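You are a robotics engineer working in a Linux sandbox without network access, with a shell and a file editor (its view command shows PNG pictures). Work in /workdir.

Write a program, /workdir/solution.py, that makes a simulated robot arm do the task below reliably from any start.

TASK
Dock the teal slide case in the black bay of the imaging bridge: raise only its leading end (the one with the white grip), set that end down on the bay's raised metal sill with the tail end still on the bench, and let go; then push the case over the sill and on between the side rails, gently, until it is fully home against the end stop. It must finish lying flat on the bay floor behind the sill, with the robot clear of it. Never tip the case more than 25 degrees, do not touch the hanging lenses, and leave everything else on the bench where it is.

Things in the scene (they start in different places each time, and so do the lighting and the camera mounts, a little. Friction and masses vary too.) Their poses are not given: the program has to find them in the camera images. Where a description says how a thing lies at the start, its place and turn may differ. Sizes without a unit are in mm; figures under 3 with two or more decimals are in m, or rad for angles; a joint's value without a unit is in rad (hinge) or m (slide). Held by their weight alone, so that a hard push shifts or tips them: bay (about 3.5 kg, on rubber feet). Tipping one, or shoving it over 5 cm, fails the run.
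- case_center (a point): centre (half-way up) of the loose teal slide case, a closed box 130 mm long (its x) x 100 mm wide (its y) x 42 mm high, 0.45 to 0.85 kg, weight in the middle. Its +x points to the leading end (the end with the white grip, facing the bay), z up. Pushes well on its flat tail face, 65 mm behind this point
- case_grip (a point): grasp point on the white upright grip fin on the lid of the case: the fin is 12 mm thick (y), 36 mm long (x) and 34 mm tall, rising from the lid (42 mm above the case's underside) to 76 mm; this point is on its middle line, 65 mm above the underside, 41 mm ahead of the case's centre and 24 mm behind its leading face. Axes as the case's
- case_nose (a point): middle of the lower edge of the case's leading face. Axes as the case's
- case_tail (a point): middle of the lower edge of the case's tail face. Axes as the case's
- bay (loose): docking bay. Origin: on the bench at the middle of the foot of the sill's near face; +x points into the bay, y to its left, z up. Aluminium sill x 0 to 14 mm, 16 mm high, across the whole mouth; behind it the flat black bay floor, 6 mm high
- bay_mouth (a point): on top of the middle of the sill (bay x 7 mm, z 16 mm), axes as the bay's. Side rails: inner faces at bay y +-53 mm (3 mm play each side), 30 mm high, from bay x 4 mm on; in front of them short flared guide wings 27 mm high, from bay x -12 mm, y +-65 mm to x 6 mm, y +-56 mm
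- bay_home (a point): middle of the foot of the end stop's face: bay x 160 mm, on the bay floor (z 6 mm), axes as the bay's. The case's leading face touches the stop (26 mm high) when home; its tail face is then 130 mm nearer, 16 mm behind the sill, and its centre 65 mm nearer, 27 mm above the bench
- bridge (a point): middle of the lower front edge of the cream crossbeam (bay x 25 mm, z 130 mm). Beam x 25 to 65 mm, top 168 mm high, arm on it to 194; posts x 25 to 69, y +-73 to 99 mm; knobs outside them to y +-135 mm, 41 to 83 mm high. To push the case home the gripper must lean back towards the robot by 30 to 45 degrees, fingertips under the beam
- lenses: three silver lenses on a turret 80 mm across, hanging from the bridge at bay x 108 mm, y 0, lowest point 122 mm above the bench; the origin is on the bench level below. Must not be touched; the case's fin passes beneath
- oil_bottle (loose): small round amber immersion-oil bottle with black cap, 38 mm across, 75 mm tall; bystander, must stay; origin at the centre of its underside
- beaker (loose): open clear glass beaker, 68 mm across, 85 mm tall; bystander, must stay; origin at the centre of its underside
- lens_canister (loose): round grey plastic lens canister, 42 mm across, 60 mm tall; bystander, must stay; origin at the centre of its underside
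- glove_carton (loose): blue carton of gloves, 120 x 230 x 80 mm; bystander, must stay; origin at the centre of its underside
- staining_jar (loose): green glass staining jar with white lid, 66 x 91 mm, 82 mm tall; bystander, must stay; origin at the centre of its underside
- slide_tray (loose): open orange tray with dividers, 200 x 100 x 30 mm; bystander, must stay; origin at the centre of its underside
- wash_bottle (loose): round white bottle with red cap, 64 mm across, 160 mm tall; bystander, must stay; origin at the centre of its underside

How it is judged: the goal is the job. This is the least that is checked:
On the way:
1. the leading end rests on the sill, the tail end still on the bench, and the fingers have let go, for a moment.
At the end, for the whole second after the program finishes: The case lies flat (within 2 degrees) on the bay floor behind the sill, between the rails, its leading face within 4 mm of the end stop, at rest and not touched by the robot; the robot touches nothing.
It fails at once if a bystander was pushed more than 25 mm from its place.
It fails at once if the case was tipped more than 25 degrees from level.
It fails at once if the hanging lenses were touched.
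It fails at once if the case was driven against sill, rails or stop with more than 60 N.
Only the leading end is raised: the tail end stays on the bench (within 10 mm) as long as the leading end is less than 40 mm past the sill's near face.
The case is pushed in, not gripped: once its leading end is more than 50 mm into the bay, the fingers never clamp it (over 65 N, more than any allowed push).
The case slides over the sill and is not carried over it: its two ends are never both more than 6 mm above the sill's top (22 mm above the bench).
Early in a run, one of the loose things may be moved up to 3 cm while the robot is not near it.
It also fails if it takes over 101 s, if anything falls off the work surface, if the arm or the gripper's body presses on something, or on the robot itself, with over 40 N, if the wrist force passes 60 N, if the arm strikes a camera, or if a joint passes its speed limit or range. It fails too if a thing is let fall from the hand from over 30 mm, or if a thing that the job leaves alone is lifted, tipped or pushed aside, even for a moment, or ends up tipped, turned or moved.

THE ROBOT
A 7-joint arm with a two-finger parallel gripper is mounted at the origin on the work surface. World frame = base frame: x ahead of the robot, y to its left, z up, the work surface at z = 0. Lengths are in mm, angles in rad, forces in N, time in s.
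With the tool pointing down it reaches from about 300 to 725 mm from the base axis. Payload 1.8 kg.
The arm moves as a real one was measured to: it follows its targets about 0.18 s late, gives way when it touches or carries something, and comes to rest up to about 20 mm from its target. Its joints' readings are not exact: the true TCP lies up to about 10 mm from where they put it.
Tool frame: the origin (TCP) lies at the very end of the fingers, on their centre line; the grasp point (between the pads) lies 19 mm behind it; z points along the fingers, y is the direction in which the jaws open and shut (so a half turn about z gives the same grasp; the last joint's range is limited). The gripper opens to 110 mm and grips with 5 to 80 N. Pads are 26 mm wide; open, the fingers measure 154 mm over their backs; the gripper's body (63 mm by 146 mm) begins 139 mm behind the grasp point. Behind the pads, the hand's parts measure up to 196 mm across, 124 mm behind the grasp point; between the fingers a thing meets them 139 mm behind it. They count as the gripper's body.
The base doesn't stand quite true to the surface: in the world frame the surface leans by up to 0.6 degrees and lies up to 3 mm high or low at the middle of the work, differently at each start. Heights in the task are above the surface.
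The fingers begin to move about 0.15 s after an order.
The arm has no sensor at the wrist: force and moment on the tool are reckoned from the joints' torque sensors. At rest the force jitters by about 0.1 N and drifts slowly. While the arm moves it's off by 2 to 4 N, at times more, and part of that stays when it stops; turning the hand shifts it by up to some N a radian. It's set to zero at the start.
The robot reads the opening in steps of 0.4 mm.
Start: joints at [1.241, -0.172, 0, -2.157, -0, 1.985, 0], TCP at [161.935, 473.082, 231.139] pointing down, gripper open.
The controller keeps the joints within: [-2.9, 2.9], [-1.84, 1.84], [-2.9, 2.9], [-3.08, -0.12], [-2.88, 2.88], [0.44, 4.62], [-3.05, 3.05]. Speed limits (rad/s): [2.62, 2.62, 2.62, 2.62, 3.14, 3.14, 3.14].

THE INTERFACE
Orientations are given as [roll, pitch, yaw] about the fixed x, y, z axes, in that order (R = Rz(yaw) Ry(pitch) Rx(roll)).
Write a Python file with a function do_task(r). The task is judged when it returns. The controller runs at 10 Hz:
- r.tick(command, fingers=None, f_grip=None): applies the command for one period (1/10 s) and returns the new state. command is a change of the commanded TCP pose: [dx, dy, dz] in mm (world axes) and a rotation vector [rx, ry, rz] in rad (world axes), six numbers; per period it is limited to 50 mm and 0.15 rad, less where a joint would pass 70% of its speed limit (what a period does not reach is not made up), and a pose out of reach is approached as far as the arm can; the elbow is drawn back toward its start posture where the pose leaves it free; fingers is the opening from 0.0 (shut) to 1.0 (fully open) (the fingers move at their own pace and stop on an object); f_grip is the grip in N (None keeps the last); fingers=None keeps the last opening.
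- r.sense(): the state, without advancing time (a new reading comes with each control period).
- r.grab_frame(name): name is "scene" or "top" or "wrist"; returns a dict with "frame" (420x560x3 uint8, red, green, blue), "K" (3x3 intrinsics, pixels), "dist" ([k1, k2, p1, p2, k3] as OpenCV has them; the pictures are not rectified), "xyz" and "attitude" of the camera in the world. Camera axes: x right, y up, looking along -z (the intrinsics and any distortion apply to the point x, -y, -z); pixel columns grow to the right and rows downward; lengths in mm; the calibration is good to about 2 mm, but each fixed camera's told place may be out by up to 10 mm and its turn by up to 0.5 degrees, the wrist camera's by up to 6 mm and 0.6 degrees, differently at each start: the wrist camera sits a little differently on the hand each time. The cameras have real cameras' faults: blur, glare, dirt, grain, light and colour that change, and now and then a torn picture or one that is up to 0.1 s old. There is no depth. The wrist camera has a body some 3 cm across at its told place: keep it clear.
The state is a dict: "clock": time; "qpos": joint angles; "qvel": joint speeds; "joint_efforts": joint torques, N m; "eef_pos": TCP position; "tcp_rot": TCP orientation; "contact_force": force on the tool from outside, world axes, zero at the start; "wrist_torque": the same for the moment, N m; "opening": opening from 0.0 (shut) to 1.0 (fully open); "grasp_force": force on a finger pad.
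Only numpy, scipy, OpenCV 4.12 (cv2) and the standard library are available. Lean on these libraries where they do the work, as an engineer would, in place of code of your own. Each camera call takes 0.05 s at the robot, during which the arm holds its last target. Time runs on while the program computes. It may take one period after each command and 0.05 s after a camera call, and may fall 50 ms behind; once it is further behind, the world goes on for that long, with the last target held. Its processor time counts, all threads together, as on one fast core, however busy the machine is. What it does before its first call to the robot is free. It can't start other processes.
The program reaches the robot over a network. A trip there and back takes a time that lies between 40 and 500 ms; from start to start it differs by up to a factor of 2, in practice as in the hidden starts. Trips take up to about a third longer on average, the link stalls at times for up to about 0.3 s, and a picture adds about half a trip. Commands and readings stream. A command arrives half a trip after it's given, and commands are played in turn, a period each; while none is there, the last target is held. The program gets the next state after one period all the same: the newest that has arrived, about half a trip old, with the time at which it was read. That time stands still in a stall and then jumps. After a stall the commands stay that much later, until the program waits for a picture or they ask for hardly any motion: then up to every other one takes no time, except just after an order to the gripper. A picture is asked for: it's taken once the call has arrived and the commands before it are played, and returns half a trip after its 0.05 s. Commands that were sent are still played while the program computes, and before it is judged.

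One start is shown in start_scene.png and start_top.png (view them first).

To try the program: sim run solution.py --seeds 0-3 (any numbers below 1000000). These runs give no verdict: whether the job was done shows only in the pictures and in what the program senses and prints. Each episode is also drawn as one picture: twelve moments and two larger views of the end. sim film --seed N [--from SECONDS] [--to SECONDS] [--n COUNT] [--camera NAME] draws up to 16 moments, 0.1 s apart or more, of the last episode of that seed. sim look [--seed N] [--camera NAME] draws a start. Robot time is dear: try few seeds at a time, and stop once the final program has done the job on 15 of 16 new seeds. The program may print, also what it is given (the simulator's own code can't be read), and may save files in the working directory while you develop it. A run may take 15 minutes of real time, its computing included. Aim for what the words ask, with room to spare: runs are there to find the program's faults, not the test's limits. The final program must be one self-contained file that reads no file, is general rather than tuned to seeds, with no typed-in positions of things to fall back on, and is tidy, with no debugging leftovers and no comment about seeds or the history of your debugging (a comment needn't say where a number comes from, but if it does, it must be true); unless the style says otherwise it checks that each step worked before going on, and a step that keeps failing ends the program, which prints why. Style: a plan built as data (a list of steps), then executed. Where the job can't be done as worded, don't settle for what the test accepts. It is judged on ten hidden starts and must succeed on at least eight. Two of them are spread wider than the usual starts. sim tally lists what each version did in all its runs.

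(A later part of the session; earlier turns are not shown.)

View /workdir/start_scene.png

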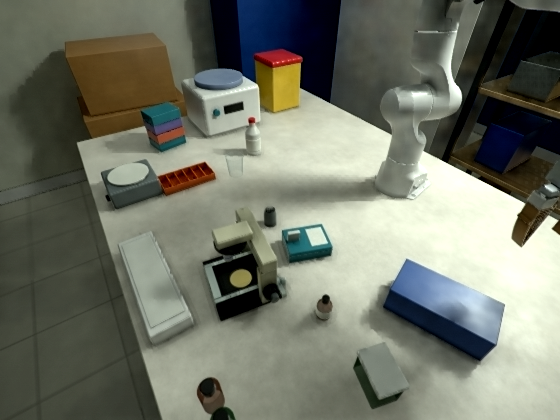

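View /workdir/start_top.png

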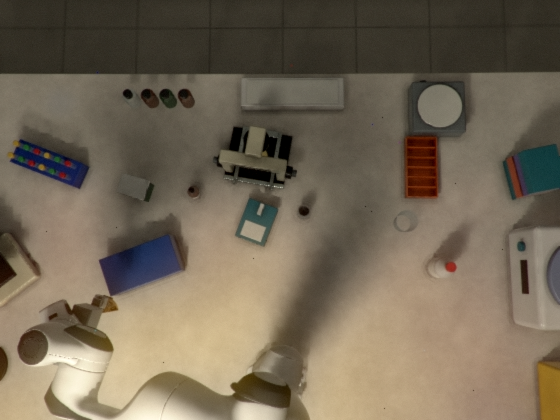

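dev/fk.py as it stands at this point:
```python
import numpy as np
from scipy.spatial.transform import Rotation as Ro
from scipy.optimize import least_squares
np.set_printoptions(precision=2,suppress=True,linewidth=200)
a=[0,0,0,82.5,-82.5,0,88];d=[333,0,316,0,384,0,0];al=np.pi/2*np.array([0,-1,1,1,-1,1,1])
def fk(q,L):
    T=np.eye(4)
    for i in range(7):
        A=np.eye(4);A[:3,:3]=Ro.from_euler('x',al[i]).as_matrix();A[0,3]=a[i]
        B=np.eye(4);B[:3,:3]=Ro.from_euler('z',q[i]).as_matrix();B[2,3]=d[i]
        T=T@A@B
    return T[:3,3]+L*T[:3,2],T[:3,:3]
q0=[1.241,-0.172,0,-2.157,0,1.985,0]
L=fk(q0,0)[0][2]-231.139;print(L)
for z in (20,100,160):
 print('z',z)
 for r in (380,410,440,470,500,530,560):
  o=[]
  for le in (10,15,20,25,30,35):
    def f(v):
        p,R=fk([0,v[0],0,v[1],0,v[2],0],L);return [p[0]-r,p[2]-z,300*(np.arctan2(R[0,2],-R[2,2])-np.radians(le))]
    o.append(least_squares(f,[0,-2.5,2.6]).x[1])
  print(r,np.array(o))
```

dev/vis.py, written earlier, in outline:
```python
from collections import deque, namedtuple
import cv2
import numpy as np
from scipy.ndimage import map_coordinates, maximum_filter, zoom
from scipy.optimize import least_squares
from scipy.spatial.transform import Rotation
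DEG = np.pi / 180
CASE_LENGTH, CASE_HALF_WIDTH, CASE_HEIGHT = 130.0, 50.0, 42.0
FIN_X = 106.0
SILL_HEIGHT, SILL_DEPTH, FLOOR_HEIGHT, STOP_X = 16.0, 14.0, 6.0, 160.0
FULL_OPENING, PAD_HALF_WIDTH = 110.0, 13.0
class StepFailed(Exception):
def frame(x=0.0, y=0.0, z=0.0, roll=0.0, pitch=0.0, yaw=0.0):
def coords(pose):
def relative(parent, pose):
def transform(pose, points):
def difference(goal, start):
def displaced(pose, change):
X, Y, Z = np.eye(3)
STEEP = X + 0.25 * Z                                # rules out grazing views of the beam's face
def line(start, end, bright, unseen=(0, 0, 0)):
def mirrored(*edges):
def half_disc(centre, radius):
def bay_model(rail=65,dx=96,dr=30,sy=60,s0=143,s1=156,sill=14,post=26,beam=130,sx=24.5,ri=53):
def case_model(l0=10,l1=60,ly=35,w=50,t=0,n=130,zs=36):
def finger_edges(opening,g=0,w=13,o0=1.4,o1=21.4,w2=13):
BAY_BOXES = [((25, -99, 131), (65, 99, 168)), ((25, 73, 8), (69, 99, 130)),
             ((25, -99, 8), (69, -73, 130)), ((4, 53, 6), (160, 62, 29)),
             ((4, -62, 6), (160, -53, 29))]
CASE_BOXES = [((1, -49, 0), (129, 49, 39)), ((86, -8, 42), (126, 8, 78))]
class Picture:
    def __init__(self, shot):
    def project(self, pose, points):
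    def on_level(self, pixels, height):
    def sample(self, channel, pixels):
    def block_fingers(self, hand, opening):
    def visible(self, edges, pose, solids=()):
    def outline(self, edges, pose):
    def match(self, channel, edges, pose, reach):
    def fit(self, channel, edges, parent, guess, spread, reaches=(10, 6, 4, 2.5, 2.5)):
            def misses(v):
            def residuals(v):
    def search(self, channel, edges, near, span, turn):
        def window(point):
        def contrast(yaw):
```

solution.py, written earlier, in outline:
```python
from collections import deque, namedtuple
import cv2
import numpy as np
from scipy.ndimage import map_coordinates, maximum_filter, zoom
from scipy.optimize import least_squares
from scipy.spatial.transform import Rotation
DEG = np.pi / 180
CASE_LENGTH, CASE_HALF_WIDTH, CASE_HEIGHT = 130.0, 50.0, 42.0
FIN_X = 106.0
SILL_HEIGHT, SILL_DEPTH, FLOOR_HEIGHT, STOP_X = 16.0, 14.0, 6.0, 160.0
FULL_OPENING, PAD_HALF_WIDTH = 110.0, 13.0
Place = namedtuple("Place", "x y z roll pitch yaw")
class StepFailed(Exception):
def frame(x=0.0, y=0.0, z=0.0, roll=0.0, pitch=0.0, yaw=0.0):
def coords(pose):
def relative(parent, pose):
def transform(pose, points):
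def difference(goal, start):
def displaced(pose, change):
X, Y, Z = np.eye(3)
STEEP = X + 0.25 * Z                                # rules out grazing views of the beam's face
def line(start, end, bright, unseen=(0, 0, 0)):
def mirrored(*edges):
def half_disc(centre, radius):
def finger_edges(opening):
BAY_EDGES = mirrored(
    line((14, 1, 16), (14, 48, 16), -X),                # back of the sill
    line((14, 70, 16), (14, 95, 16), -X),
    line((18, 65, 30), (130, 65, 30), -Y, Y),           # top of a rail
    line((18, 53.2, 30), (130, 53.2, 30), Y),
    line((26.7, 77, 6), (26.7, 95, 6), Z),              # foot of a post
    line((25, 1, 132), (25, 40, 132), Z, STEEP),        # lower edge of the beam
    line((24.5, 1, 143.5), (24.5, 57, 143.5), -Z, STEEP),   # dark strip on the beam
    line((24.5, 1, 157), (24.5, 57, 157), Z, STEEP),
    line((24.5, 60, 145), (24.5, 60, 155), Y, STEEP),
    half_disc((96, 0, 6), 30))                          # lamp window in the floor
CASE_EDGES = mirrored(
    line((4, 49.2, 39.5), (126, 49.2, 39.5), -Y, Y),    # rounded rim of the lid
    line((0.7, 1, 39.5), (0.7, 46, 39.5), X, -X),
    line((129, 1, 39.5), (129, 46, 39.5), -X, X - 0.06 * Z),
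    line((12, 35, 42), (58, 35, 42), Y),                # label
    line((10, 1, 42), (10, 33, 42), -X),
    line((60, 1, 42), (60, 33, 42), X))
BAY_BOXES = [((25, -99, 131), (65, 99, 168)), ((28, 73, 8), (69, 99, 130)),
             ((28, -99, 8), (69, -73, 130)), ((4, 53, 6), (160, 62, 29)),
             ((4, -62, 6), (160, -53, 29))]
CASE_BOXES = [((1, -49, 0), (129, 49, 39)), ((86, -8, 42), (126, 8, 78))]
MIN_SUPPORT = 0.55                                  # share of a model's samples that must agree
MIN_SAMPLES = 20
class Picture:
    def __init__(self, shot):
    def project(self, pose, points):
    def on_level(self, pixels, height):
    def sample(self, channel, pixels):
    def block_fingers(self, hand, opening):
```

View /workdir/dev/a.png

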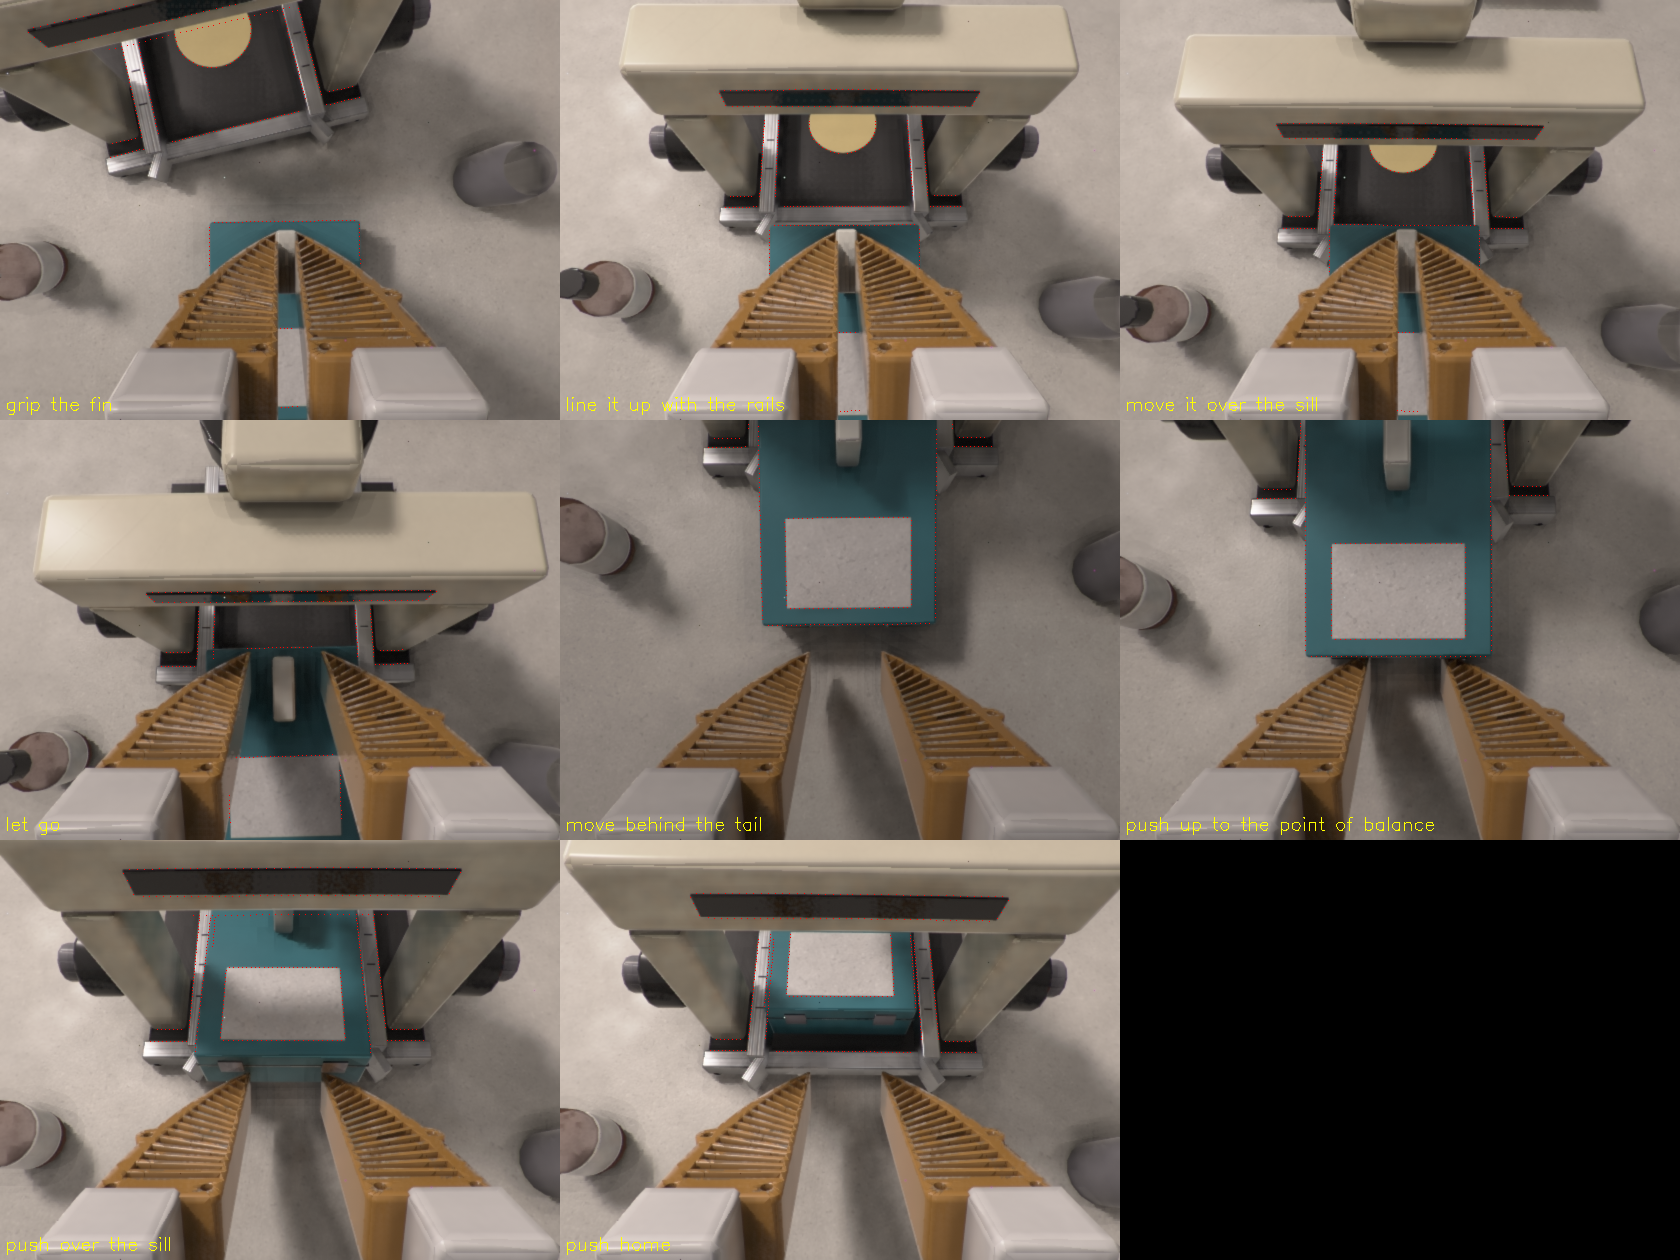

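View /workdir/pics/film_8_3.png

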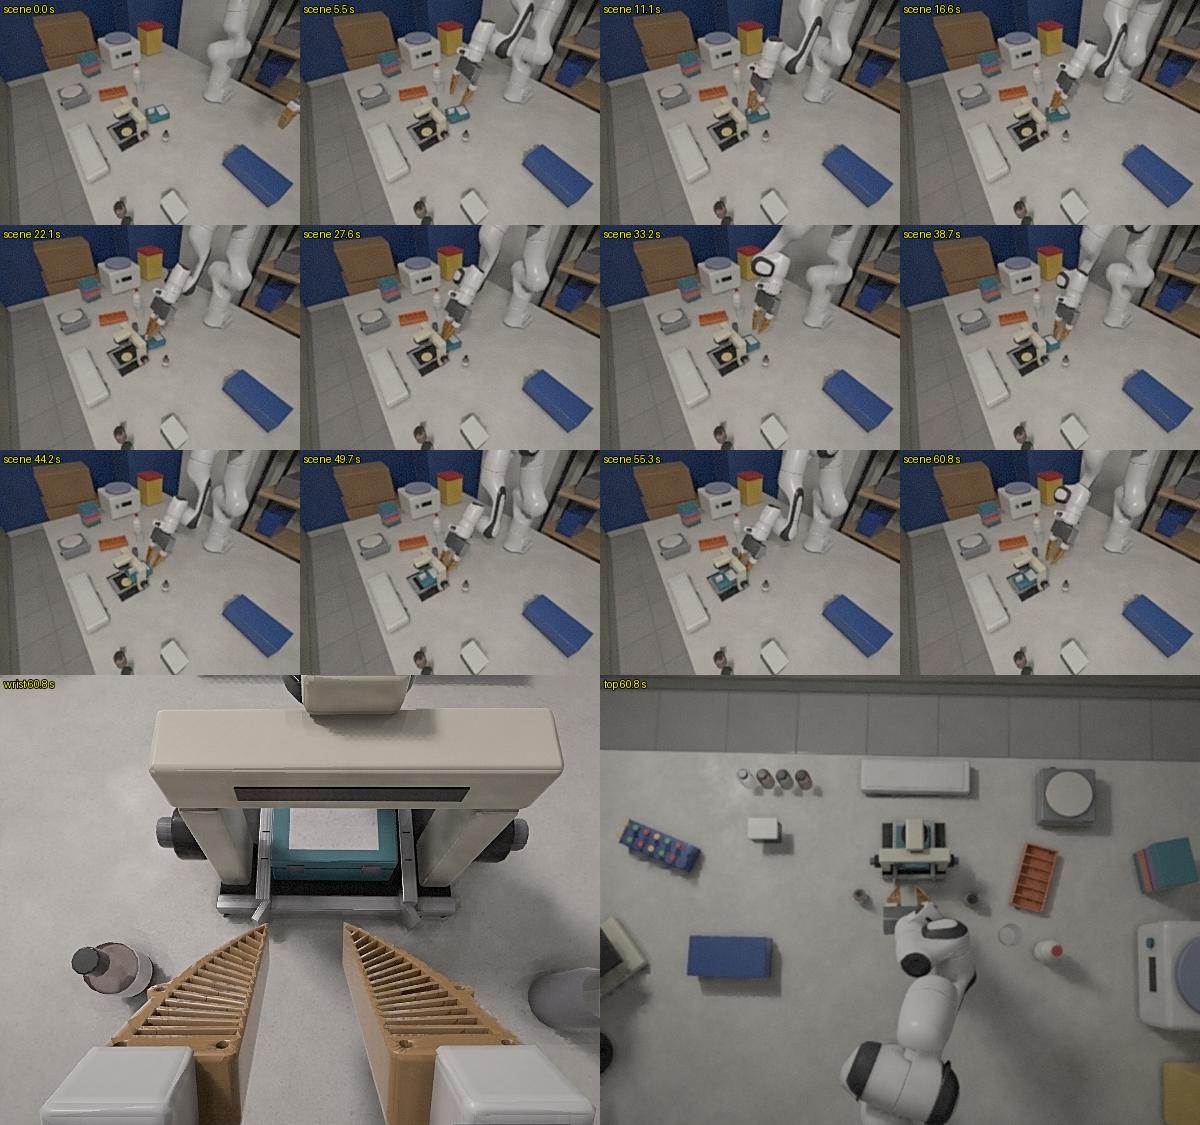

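```bash
cd /workdir; export OMP_NUM_THREADS=1; sed -i '/^for z in/,$d' dev/fk.py; cat > dev/sing.py <<'E'
import sys;sys.path.insert(0,'dev')
from fk import *
def jac(q):
    p,R=fk(q,L);J=[]
    for e in np.eye(7)*1e-5:
        p2,R2=fk(q+e,L);J.append(np.r_[(p2-p)/1000,Ro.from_matrix(R2@R.T).as_rotvec()]/1e-5)
    return np.array(J).T
les=(5,10,15,20,25,30,35,40)
for z in (15,32,75,110,135):
 print('z',z,les)
 for r in (410,440,470,500,530,560,590,620):
  o=[]
  for le in les:
    def f(v):
        p,R=fk([0,v[0],0,v[1],0,v[2],0],L);return [p[0]-r,p[2]-z,300*(np.arctan2(R[0,2],-R[2,2])-np.radians(le))]
    v=least_squares(f,[0,-2.5,2.6]).x
    o.append(1000*np.linalg.svd(jac(np.array([0,v[0],0,v[1],0,v[2],0])))[1][-1])
  print(r,np.round(o))
E
python3 dev/sing.py
cat > dev/ba2.py <<'E'
import sys;sys.path.insert(0,'dev');sys.path.insert(0,'.')
import vis
from solution import *
import pickle,inspect,glob
np.set_printoptions(precision=2,suppress=True,linewidth=200)
D=np.array([1,1,1,1/DEG,1/DEG,1/DEG])
def line(start,end,bright,unseen=(0,0,0)):
    span=np.subtract(end,start);L=np.linalg.norm(span)
    return np.array([[p,span/L,bright,unseen] for p in np.linspace(start,end,14)],float)
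vis.line=line
data=[]
for fn in glob.glob('dev/r_*.pkl'):
    for sh in pickle.load(open(fn,'rb'))['p']:
        if 'bay' in sh and sh['step'][:6] in('stradd','bring ','push h','push u','move b'):
            p=Picture(sh);p.camera=sh['fits'][-1][3];p.block_fingers(sh['hand'],sh['s']['opening']*110);data.append((sh['step'],p,sh['bay'],sh['case']))
def vmask(p,e,pose,sol):
    v={x.tobytes() for x in p.visible(e,pose,sol)};return np.array([x.tobytes() in v for x in e])
P={**{n:q.default for n,q in inspect.signature(vis.bay_model).parameters.items()},**{n:q.default for n,q in inspect.signature(vis.case_model).parameters.items()}}
P.update(zs=39.5,w=49.2,t=.7,n=129,s0=143.5,s1=157,beam=132)
fx=dict(sill=.05,ri=.05,beam=.5,sx=.5);m0=np.array(list(P.values()),float);sg=np.array([fx.get(n,5) for n in P]);n=len(m0);nb=11
def poses(v,i):
    st,p,b,c=data[i];u=v[n+9*i:n+9*i+9];B=b@frame(*u[:6]);x,y,_,_,_,yaw=coords(relative(b,c))
    rel=frame(x+u[6],y+u[7],yaw=yaw+u[8]) if st[0]=='s' else resting(x+u[6],y+u[7],yaw+u[8])
    return B,B@rel,u
v=np.r_[m0,np.zeros(9*len(data))]
for reach in (5,2.5):
    ms=[];eb,ec=vis.bay_model(*v[:nb]),vis.case_model(*v[nb:n])
    for i,(st,p,b,c) in enumerate(data):
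        B,C,u=poses(v,i);sol=[(b,BAY_BOXES),(c,[((2,-47,0),(127,47,36)),CASE_BOXES[1]])]
        a=list(p.match('bright',eb,B,reach));a[0]&=vmask(p,eb,b,sol)
        k=list(p.match('teal',ec,C,reach));k[0]&=vmask(p,ec,c,sol)&(st[0]!='b');ms.append((a,k))
    def res(v):
        o=[(v[:n]-m0)/sg,[(v[n-3]+v[n-2]-130)*10]];eb,ec=vis.bay_model(*v[:nb]),vis.case_model(*v[nb:n])
        for i,d in enumerate(data):
            B,C,u=poses(v,i)
            for e,pose,(f,px,nr) in zip((eb,ec),(B,C),ms[i]):
                m=np.sum((d[1].project(pose,e[:,0])-px)*nr,1)[f];o.append(m/(1+(m/.7)**2)**.35)
            o.append(u/[10,10,10,.03,.03,.03,10,10,.03])
        return np.concatenate(o)
    r=least_squares(res,v,x_scale='jac',max_nfev=12);v=r.x
print(dict(zip(P,v[:n].round(2).tolist())),np.median(abs(r.fun)))
for i,d in enumerate(data):B,C,u=poses(v,i);print(d[0][:9],coords(B)*D,coords(relative(B,C))*D)
E
python3 dev/ba2.py
```

```text
348.2968871396878
z 15 (5, 10, 15, 20, 25, 30, 35, 40)
410 [194. 166. 114.  75.  78. 102.  96.  94.]
440 [211. 158.  97.  45.  60. 100. 115. 110.]
470 [221. 161.  94.  27.  44.  96. 127. 127.]
500 [221. 170. 104.  36.  36.  90. 128. 144.]
530 [216. 184. 121.  59.  41.  85. 126. 151.]
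560 [209. 202. 141.  84.  56.  84. 123. 152.]
590 [201. 210. 163. 109.  75.  87. 121. 152.]
620 [191. 202. 185. 133.  96.  94. 120. 150.]
z 32 (5, 10, 15, 20, 25, 30, 35, 40)
410 [195. 175. 154. 114.  90.  93.  91.  87.]
440 [211. 186. 134.  84.  64.  86. 111. 104.]
470 [221. 183. 124.  64.  37.  77. 112. 122.]
500 [220. 187. 125.  59.  11.  68. 111. 137.]
530 [215. 197. 135.  70.  17.  62. 108. 140.]
560 [208. 211. 151.  89.  41.  61. 105. 140.]
590 [200. 209. 170. 112.  66.  66. 103. 138.]
620 [191. 201. 190. 135.  89.  77. 103. 136.]
z 75 (5, 10, 15, 20, 25, 30, 35, 40)
410 [199. 180. 160. 139. 118.  99.  84.  73.]
440 [213. 199. 179. 159. 136. 108.  94.  94.]
470 [220. 214. 193. 149. 108.  83.  85. 103.]
500 [218. 221. 183. 132.  83.  56.  74. 104.]
530 [213. 220. 181. 125.  67.  29.  63. 103.]
560 [206. 214. 186. 127.  65.   5.  54. 101.]
590 [198. 207. 196. 137.  76.  22.  51.  98.]
620 [188. 199. 208. 153.  95.  47.  54.  96.]
z 110 (5, 10, 15, 20, 25, 30, 35, 40)
410 [204. 187. 167. 145. 124. 103.  84.  68.]
440 [216. 204. 185. 165. 144. 124. 106.  90.]
470 [219. 216. 203. 184. 164. 134. 107.  95.]
500 [216. 220. 217. 184. 143. 107.  85.  87.]
530 [211. 217. 218. 172. 124.  81.  61.  78.]
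560 [204. 212. 217. 166. 113.  61.  36.  69.]
590 [195. 205. 213. 168. 111.  53.  13.  61.]
620 [186. 196. 206. 177. 119.  60.  13.  57.]
z 135 (5, 10, 15, 20, 25, 30, 35, 40)
410 [208. 193. 173. 152. 130. 109.  88.  68.]
440 [217. 208. 191. 171. 150. 129. 109.  91.]
470 [218. 217. 207. 189. 169. 149. 130. 111.]
500 [215. 219. 218. 206. 179. 144. 114.  96.]
530 [209. 216. 221. 201. 160. 120.  88.  78.]
560 [202. 210. 217. 193. 146.  99.  62.  60.]
590 [193. 203. 211. 192. 139.  86.  39.  43.]
620 [183. 194. 204. 196. 141.  84.  27.  30.]
{'rail': 64.66, 'dx': 96.39, 'dr': 30.0, 'sy': 59.91, 's0': 142.15, 's1': 155.05, 'sill': 13.99, 'post': 26.79, 'beam': 132.69, 'sx': 24.11, 'ri': 52.99, 'l0': 10.12, 'l1': 60.3, 'ly': 35.11, 'w': 49.37, 't': 0.94, 'n': 129.06, 'zs': 39.25} 0.2146788300053351
straddle  [584.96 -55.82   4.66   0.42  -1.04   0.45] [-189.12    9.76    0.      0.      0.    -12.86]
straddle  [584.34 -55.16   4.41   0.48  -1.09   0.55] [-188.9    10.07    0.      0.      0.    -12.86]
bring it  [581.18 -50.73   2.26   1.27  -0.66   0.93] [-147.45   -0.23    0.      0.     -6.19   -1.93]
move behi [575.41 -55.52   0.53   1.53  -1.37   1.05] [-100.73    3.17    0.     -0.     -9.03    0.28]
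push up t [580.78 -53.66   2.88   1.95  -1.29   1.35] [-85.5    4.6    0.    -0.   -10.6   -0.66]
push home [583.06 -51.22   3.33   1.27  -0.95   0.95] [30.36  2.44  6.    0.    0.    0.15]
straddle  [581.83  36.86   5.56   1.    -0.58  -9.44] [-174.4    35.01   -0.      0.      0.    -16.86]
straddle  [580.9   37.26   4.99   1.04  -0.55  -9.39] [-174.21   34.76    0.      0.      0.    -16.75]
bring it  [578.28  39.06   3.27   1.43  -0.04  -9.17] [-146.87   -4.91    0.      0.     -6.22    0.39]
```

```bash
cd /workdir; export OMP_NUM_THREADS=1; cat > dev/ik.py <<'E'
import sys;sys.path.insert(0,'.')
from solution import *
np.set_printoptions(precision=2,suppress=True,linewidth=200)
a=[0,0,0,82.5,-82.5,0,88];d=[333,0,316,0,384,0,348.297];al=np.pi/2*np.array([0,-1,1,1,-1,1,1])
Q0=np.array([1.241,-0.172,0,-2.157,0,1.985,0])
def fkj(q):
    T=np.eye(4);zs=[];os=[]
    for i in range(7):
        c,s,ca,sa=np.cos(q[i]),np.sin(q[i]),np.cos(al[i]),np.sin(al[i])
        T=T@np.array([[c,-s,0,a[i]],[s*ca,c*ca,-sa,-sa*d[i]],[s*sa,c*sa,ca,ca*d[i]],[0,0,0,1]]);zs.append(T[:3,2]);os.append(T[:3,3])
    zs=np.array(zs);return T,np.c_[np.cross(zs,T[:3,3]-np.array(os))/1000,zs].T
def step(q,G,k,w):
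    for it in range(3):
        T,J=fkj(q);e=difference(G,T);e[:3]/=1000;P=np.linalg.pinv(J)
        q=q+P@e+((np.eye(7)-P@J)@(k*w*(Q0-q)) if it==0 else 0)
    return q
if __name__=='__main__':
    import pickle
    for n in ('292413','294221'):
      L=pickle.load(open('dev/r_%s.pkl'%n,'rb'))['t'];C=[displaced(t[2],t[3]) for t in L];Q=np.array([t[1]['qpos'] for t in L])
      for w in (np.ones(7),np.eye(7)[2],1-np.eye(7)[0]):
        for k in (0,.02,.05,.1,.2,.4):
            q=Q0;o=[]
            for G in C:q=step(q,G,k,w);o.append(q)
            print(n,w,k,np.abs(np.array(o)[:-6]-Q[6:]).mean(0))
E
python3 dev/ik.py
```

```text
292413 [1. 1. 1. 1. 1. 1. 1.] 0 [1.14 0.45 1.18 0.17 0.87 0.38 0.79]
292413 [1. 1. 1. 1. 1. 1. 1.] 0.02 [1.19 0.41 1.11 0.12 0.75 0.23 0.77]
292413 [1. 1. 1. 1. 1. 1. 1.] 0.05 [1.17 0.42 1.09 0.13 0.82 0.24 0.82]
292413 [1. 1. 1. 1. 1. 1. 1.] 0.1 [1.18 0.41 1.11 0.13 0.86 0.24 0.83]
292413 [1. 1. 1. 1. 1. 1. 1.] 0.2 [1.2  0.41 1.13 0.13 0.88 0.24 0.84]
292413 [1. 1. 1. 1. 1. 1. 1.] 0.4 [1.21 0.41 1.15 0.13 0.9  0.24 0.86]
292413 [0. 0. 1. 0. 0. 0. 0.] 0 [1.14 0.45 1.18 0.17 0.87 0.38 0.79]
292413 [0. 0. 1. 0. 0. 0. 0.] 0.02 [0.52 0.06 0.52 0.17 0.82 0.13 0.76]
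292413 [0. 0. 1. 0. 0. 0. 0.] 0.05 [0.41 0.05 0.43 0.17 0.85 0.12 0.82]
292413 [0. 0. 1. 0. 0. 0. 0.] 0.1 [0.4  0.05 0.43 0.18 0.91 0.12 0.89]
292413 [0. 0. 1. 0. 0. 0. 0.] 0.2 [0.38 0.05 0.41 0.18 1.07 0.13 1.07]
292413 [0. 0. 1. 0. 0. 0. 0.] 0.4 [0.42 0.04 0.41 0.17 1.18 0.14 1.21]
292413 [0. 1. 1. 1. 1. 1. 1.] 0 [1.14 0.45 1.18 0.17 0.87 0.38 0.79]
292413 [0. 1. 1. 1. 1. 1. 1.] 0.02 [0.18 0.04 0.2  0.04 0.17 0.04 0.16]
292413 [0. 1. 1. 1. 1. 1. 1.] 0.05 [1.12 0.28 1.02 0.14 0.98 0.12 0.95]
292413 [0. 1. 1. 1. 1. 1. 1.] 0.1 [1.14 0.28 1.04 0.14 1.03 0.12 0.98]
292413 [0. 1. 1. 1. 1. 1. 1.] 0.2 [1.16 0.28 1.06 0.14 1.06 0.12 1.  ]
292413 [0. 1. 1. 1. 1. 1. 1.] 0.4 [1.17 0.28 1.07 0.14 1.07 0.12 1.01]
294221 [1. 1. 1. 1. 1. 1. 1.] 0 [0.25 0.01 0.26 0.02 0.06 0.01 0.05]
294221 [1. 1. 1. 1. 1. 1. 1.] 0.02 [0.44 0.01 0.44 0.02 0.08 0.01 0.06]
294221 [1. 1. 1. 1. 1. 1. 1.] 0.05 [0.48 0.01 0.48 0.02 0.08 0.01 0.06]
294221 [1. 1. 1. 1. 1. 1. 1.] 0.1 [0.5  0.01 0.5  0.02 0.08 0.02 0.06]
294221 [1. 1. 1. 1. 1. 1. 1.] 0.2 [0.51 0.01 0.51 0.02 0.09 0.02 0.07]
294221 [1. 1. 1. 1. 1. 1. 1.] 0.4 [0.52 0.01 0.52 0.02 0.09 0.02 0.07]
294221 [0. 0. 1. 0. 0. 0. 0.] 0 [0.25 0.01 0.26 0.02 0.06 0.01 0.05]
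294221 [0. 0. 1. 0. 0. 0. 0.] 0.02 [0.1  0.01 0.11 0.02 0.04 0.02 0.04]
294221 [0. 0. 1. 0. 0. 0. 0.] 0.05 [0.06 0.01 0.06 0.02 0.03 0.02 0.03]
294221 [0. 0. 1. 0. 0. 0. 0.] 0.1 [0.04 0.01 0.04 0.02 0.02 0.02 0.03]
294221 [0. 0. 1. 0. 0. 0. 0.] 0.2 [0.03 0.01 0.03 0.02 0.02 0.02 0.02]
294221 [0. 0. 1. 0. 0. 0. 0.] 0.4 [0.03 0.01 0.04 0.02 0.02 0.02 0.02]
294221 [0. 1. 1. 1. 1. 1. 1.] 0 [0.25 0.01 0.26 0.02 0.06 0.01 0.05]
294221 [0. 1. 1. 1. 1. 1. 1.] 0.02 [0.04 0.01 0.04 0.02 0.02 0.02 0.02]
294221 [0. 1. 1. 1. 1. 1. 1.] 0.05 [0.1  0.01 0.1  0.02 0.02 0.02 0.02]
294221 [0. 1. 1. 1. 1. 1. 1.] 0.1 [0.13 0.01 0.13 0.02 0.04 0.03 0.04]
294221 [0. 1. 1. 1. 1. 1. 1.] 0.2 [0.15 0.01 0.15 0.02 0.06 0.03 0.05]
294221 [0. 1. 1. 1. 1. 1. 1.] 0.4 [0.16 0.01 0.16 0.02 0.07 0.03 0.05]
```

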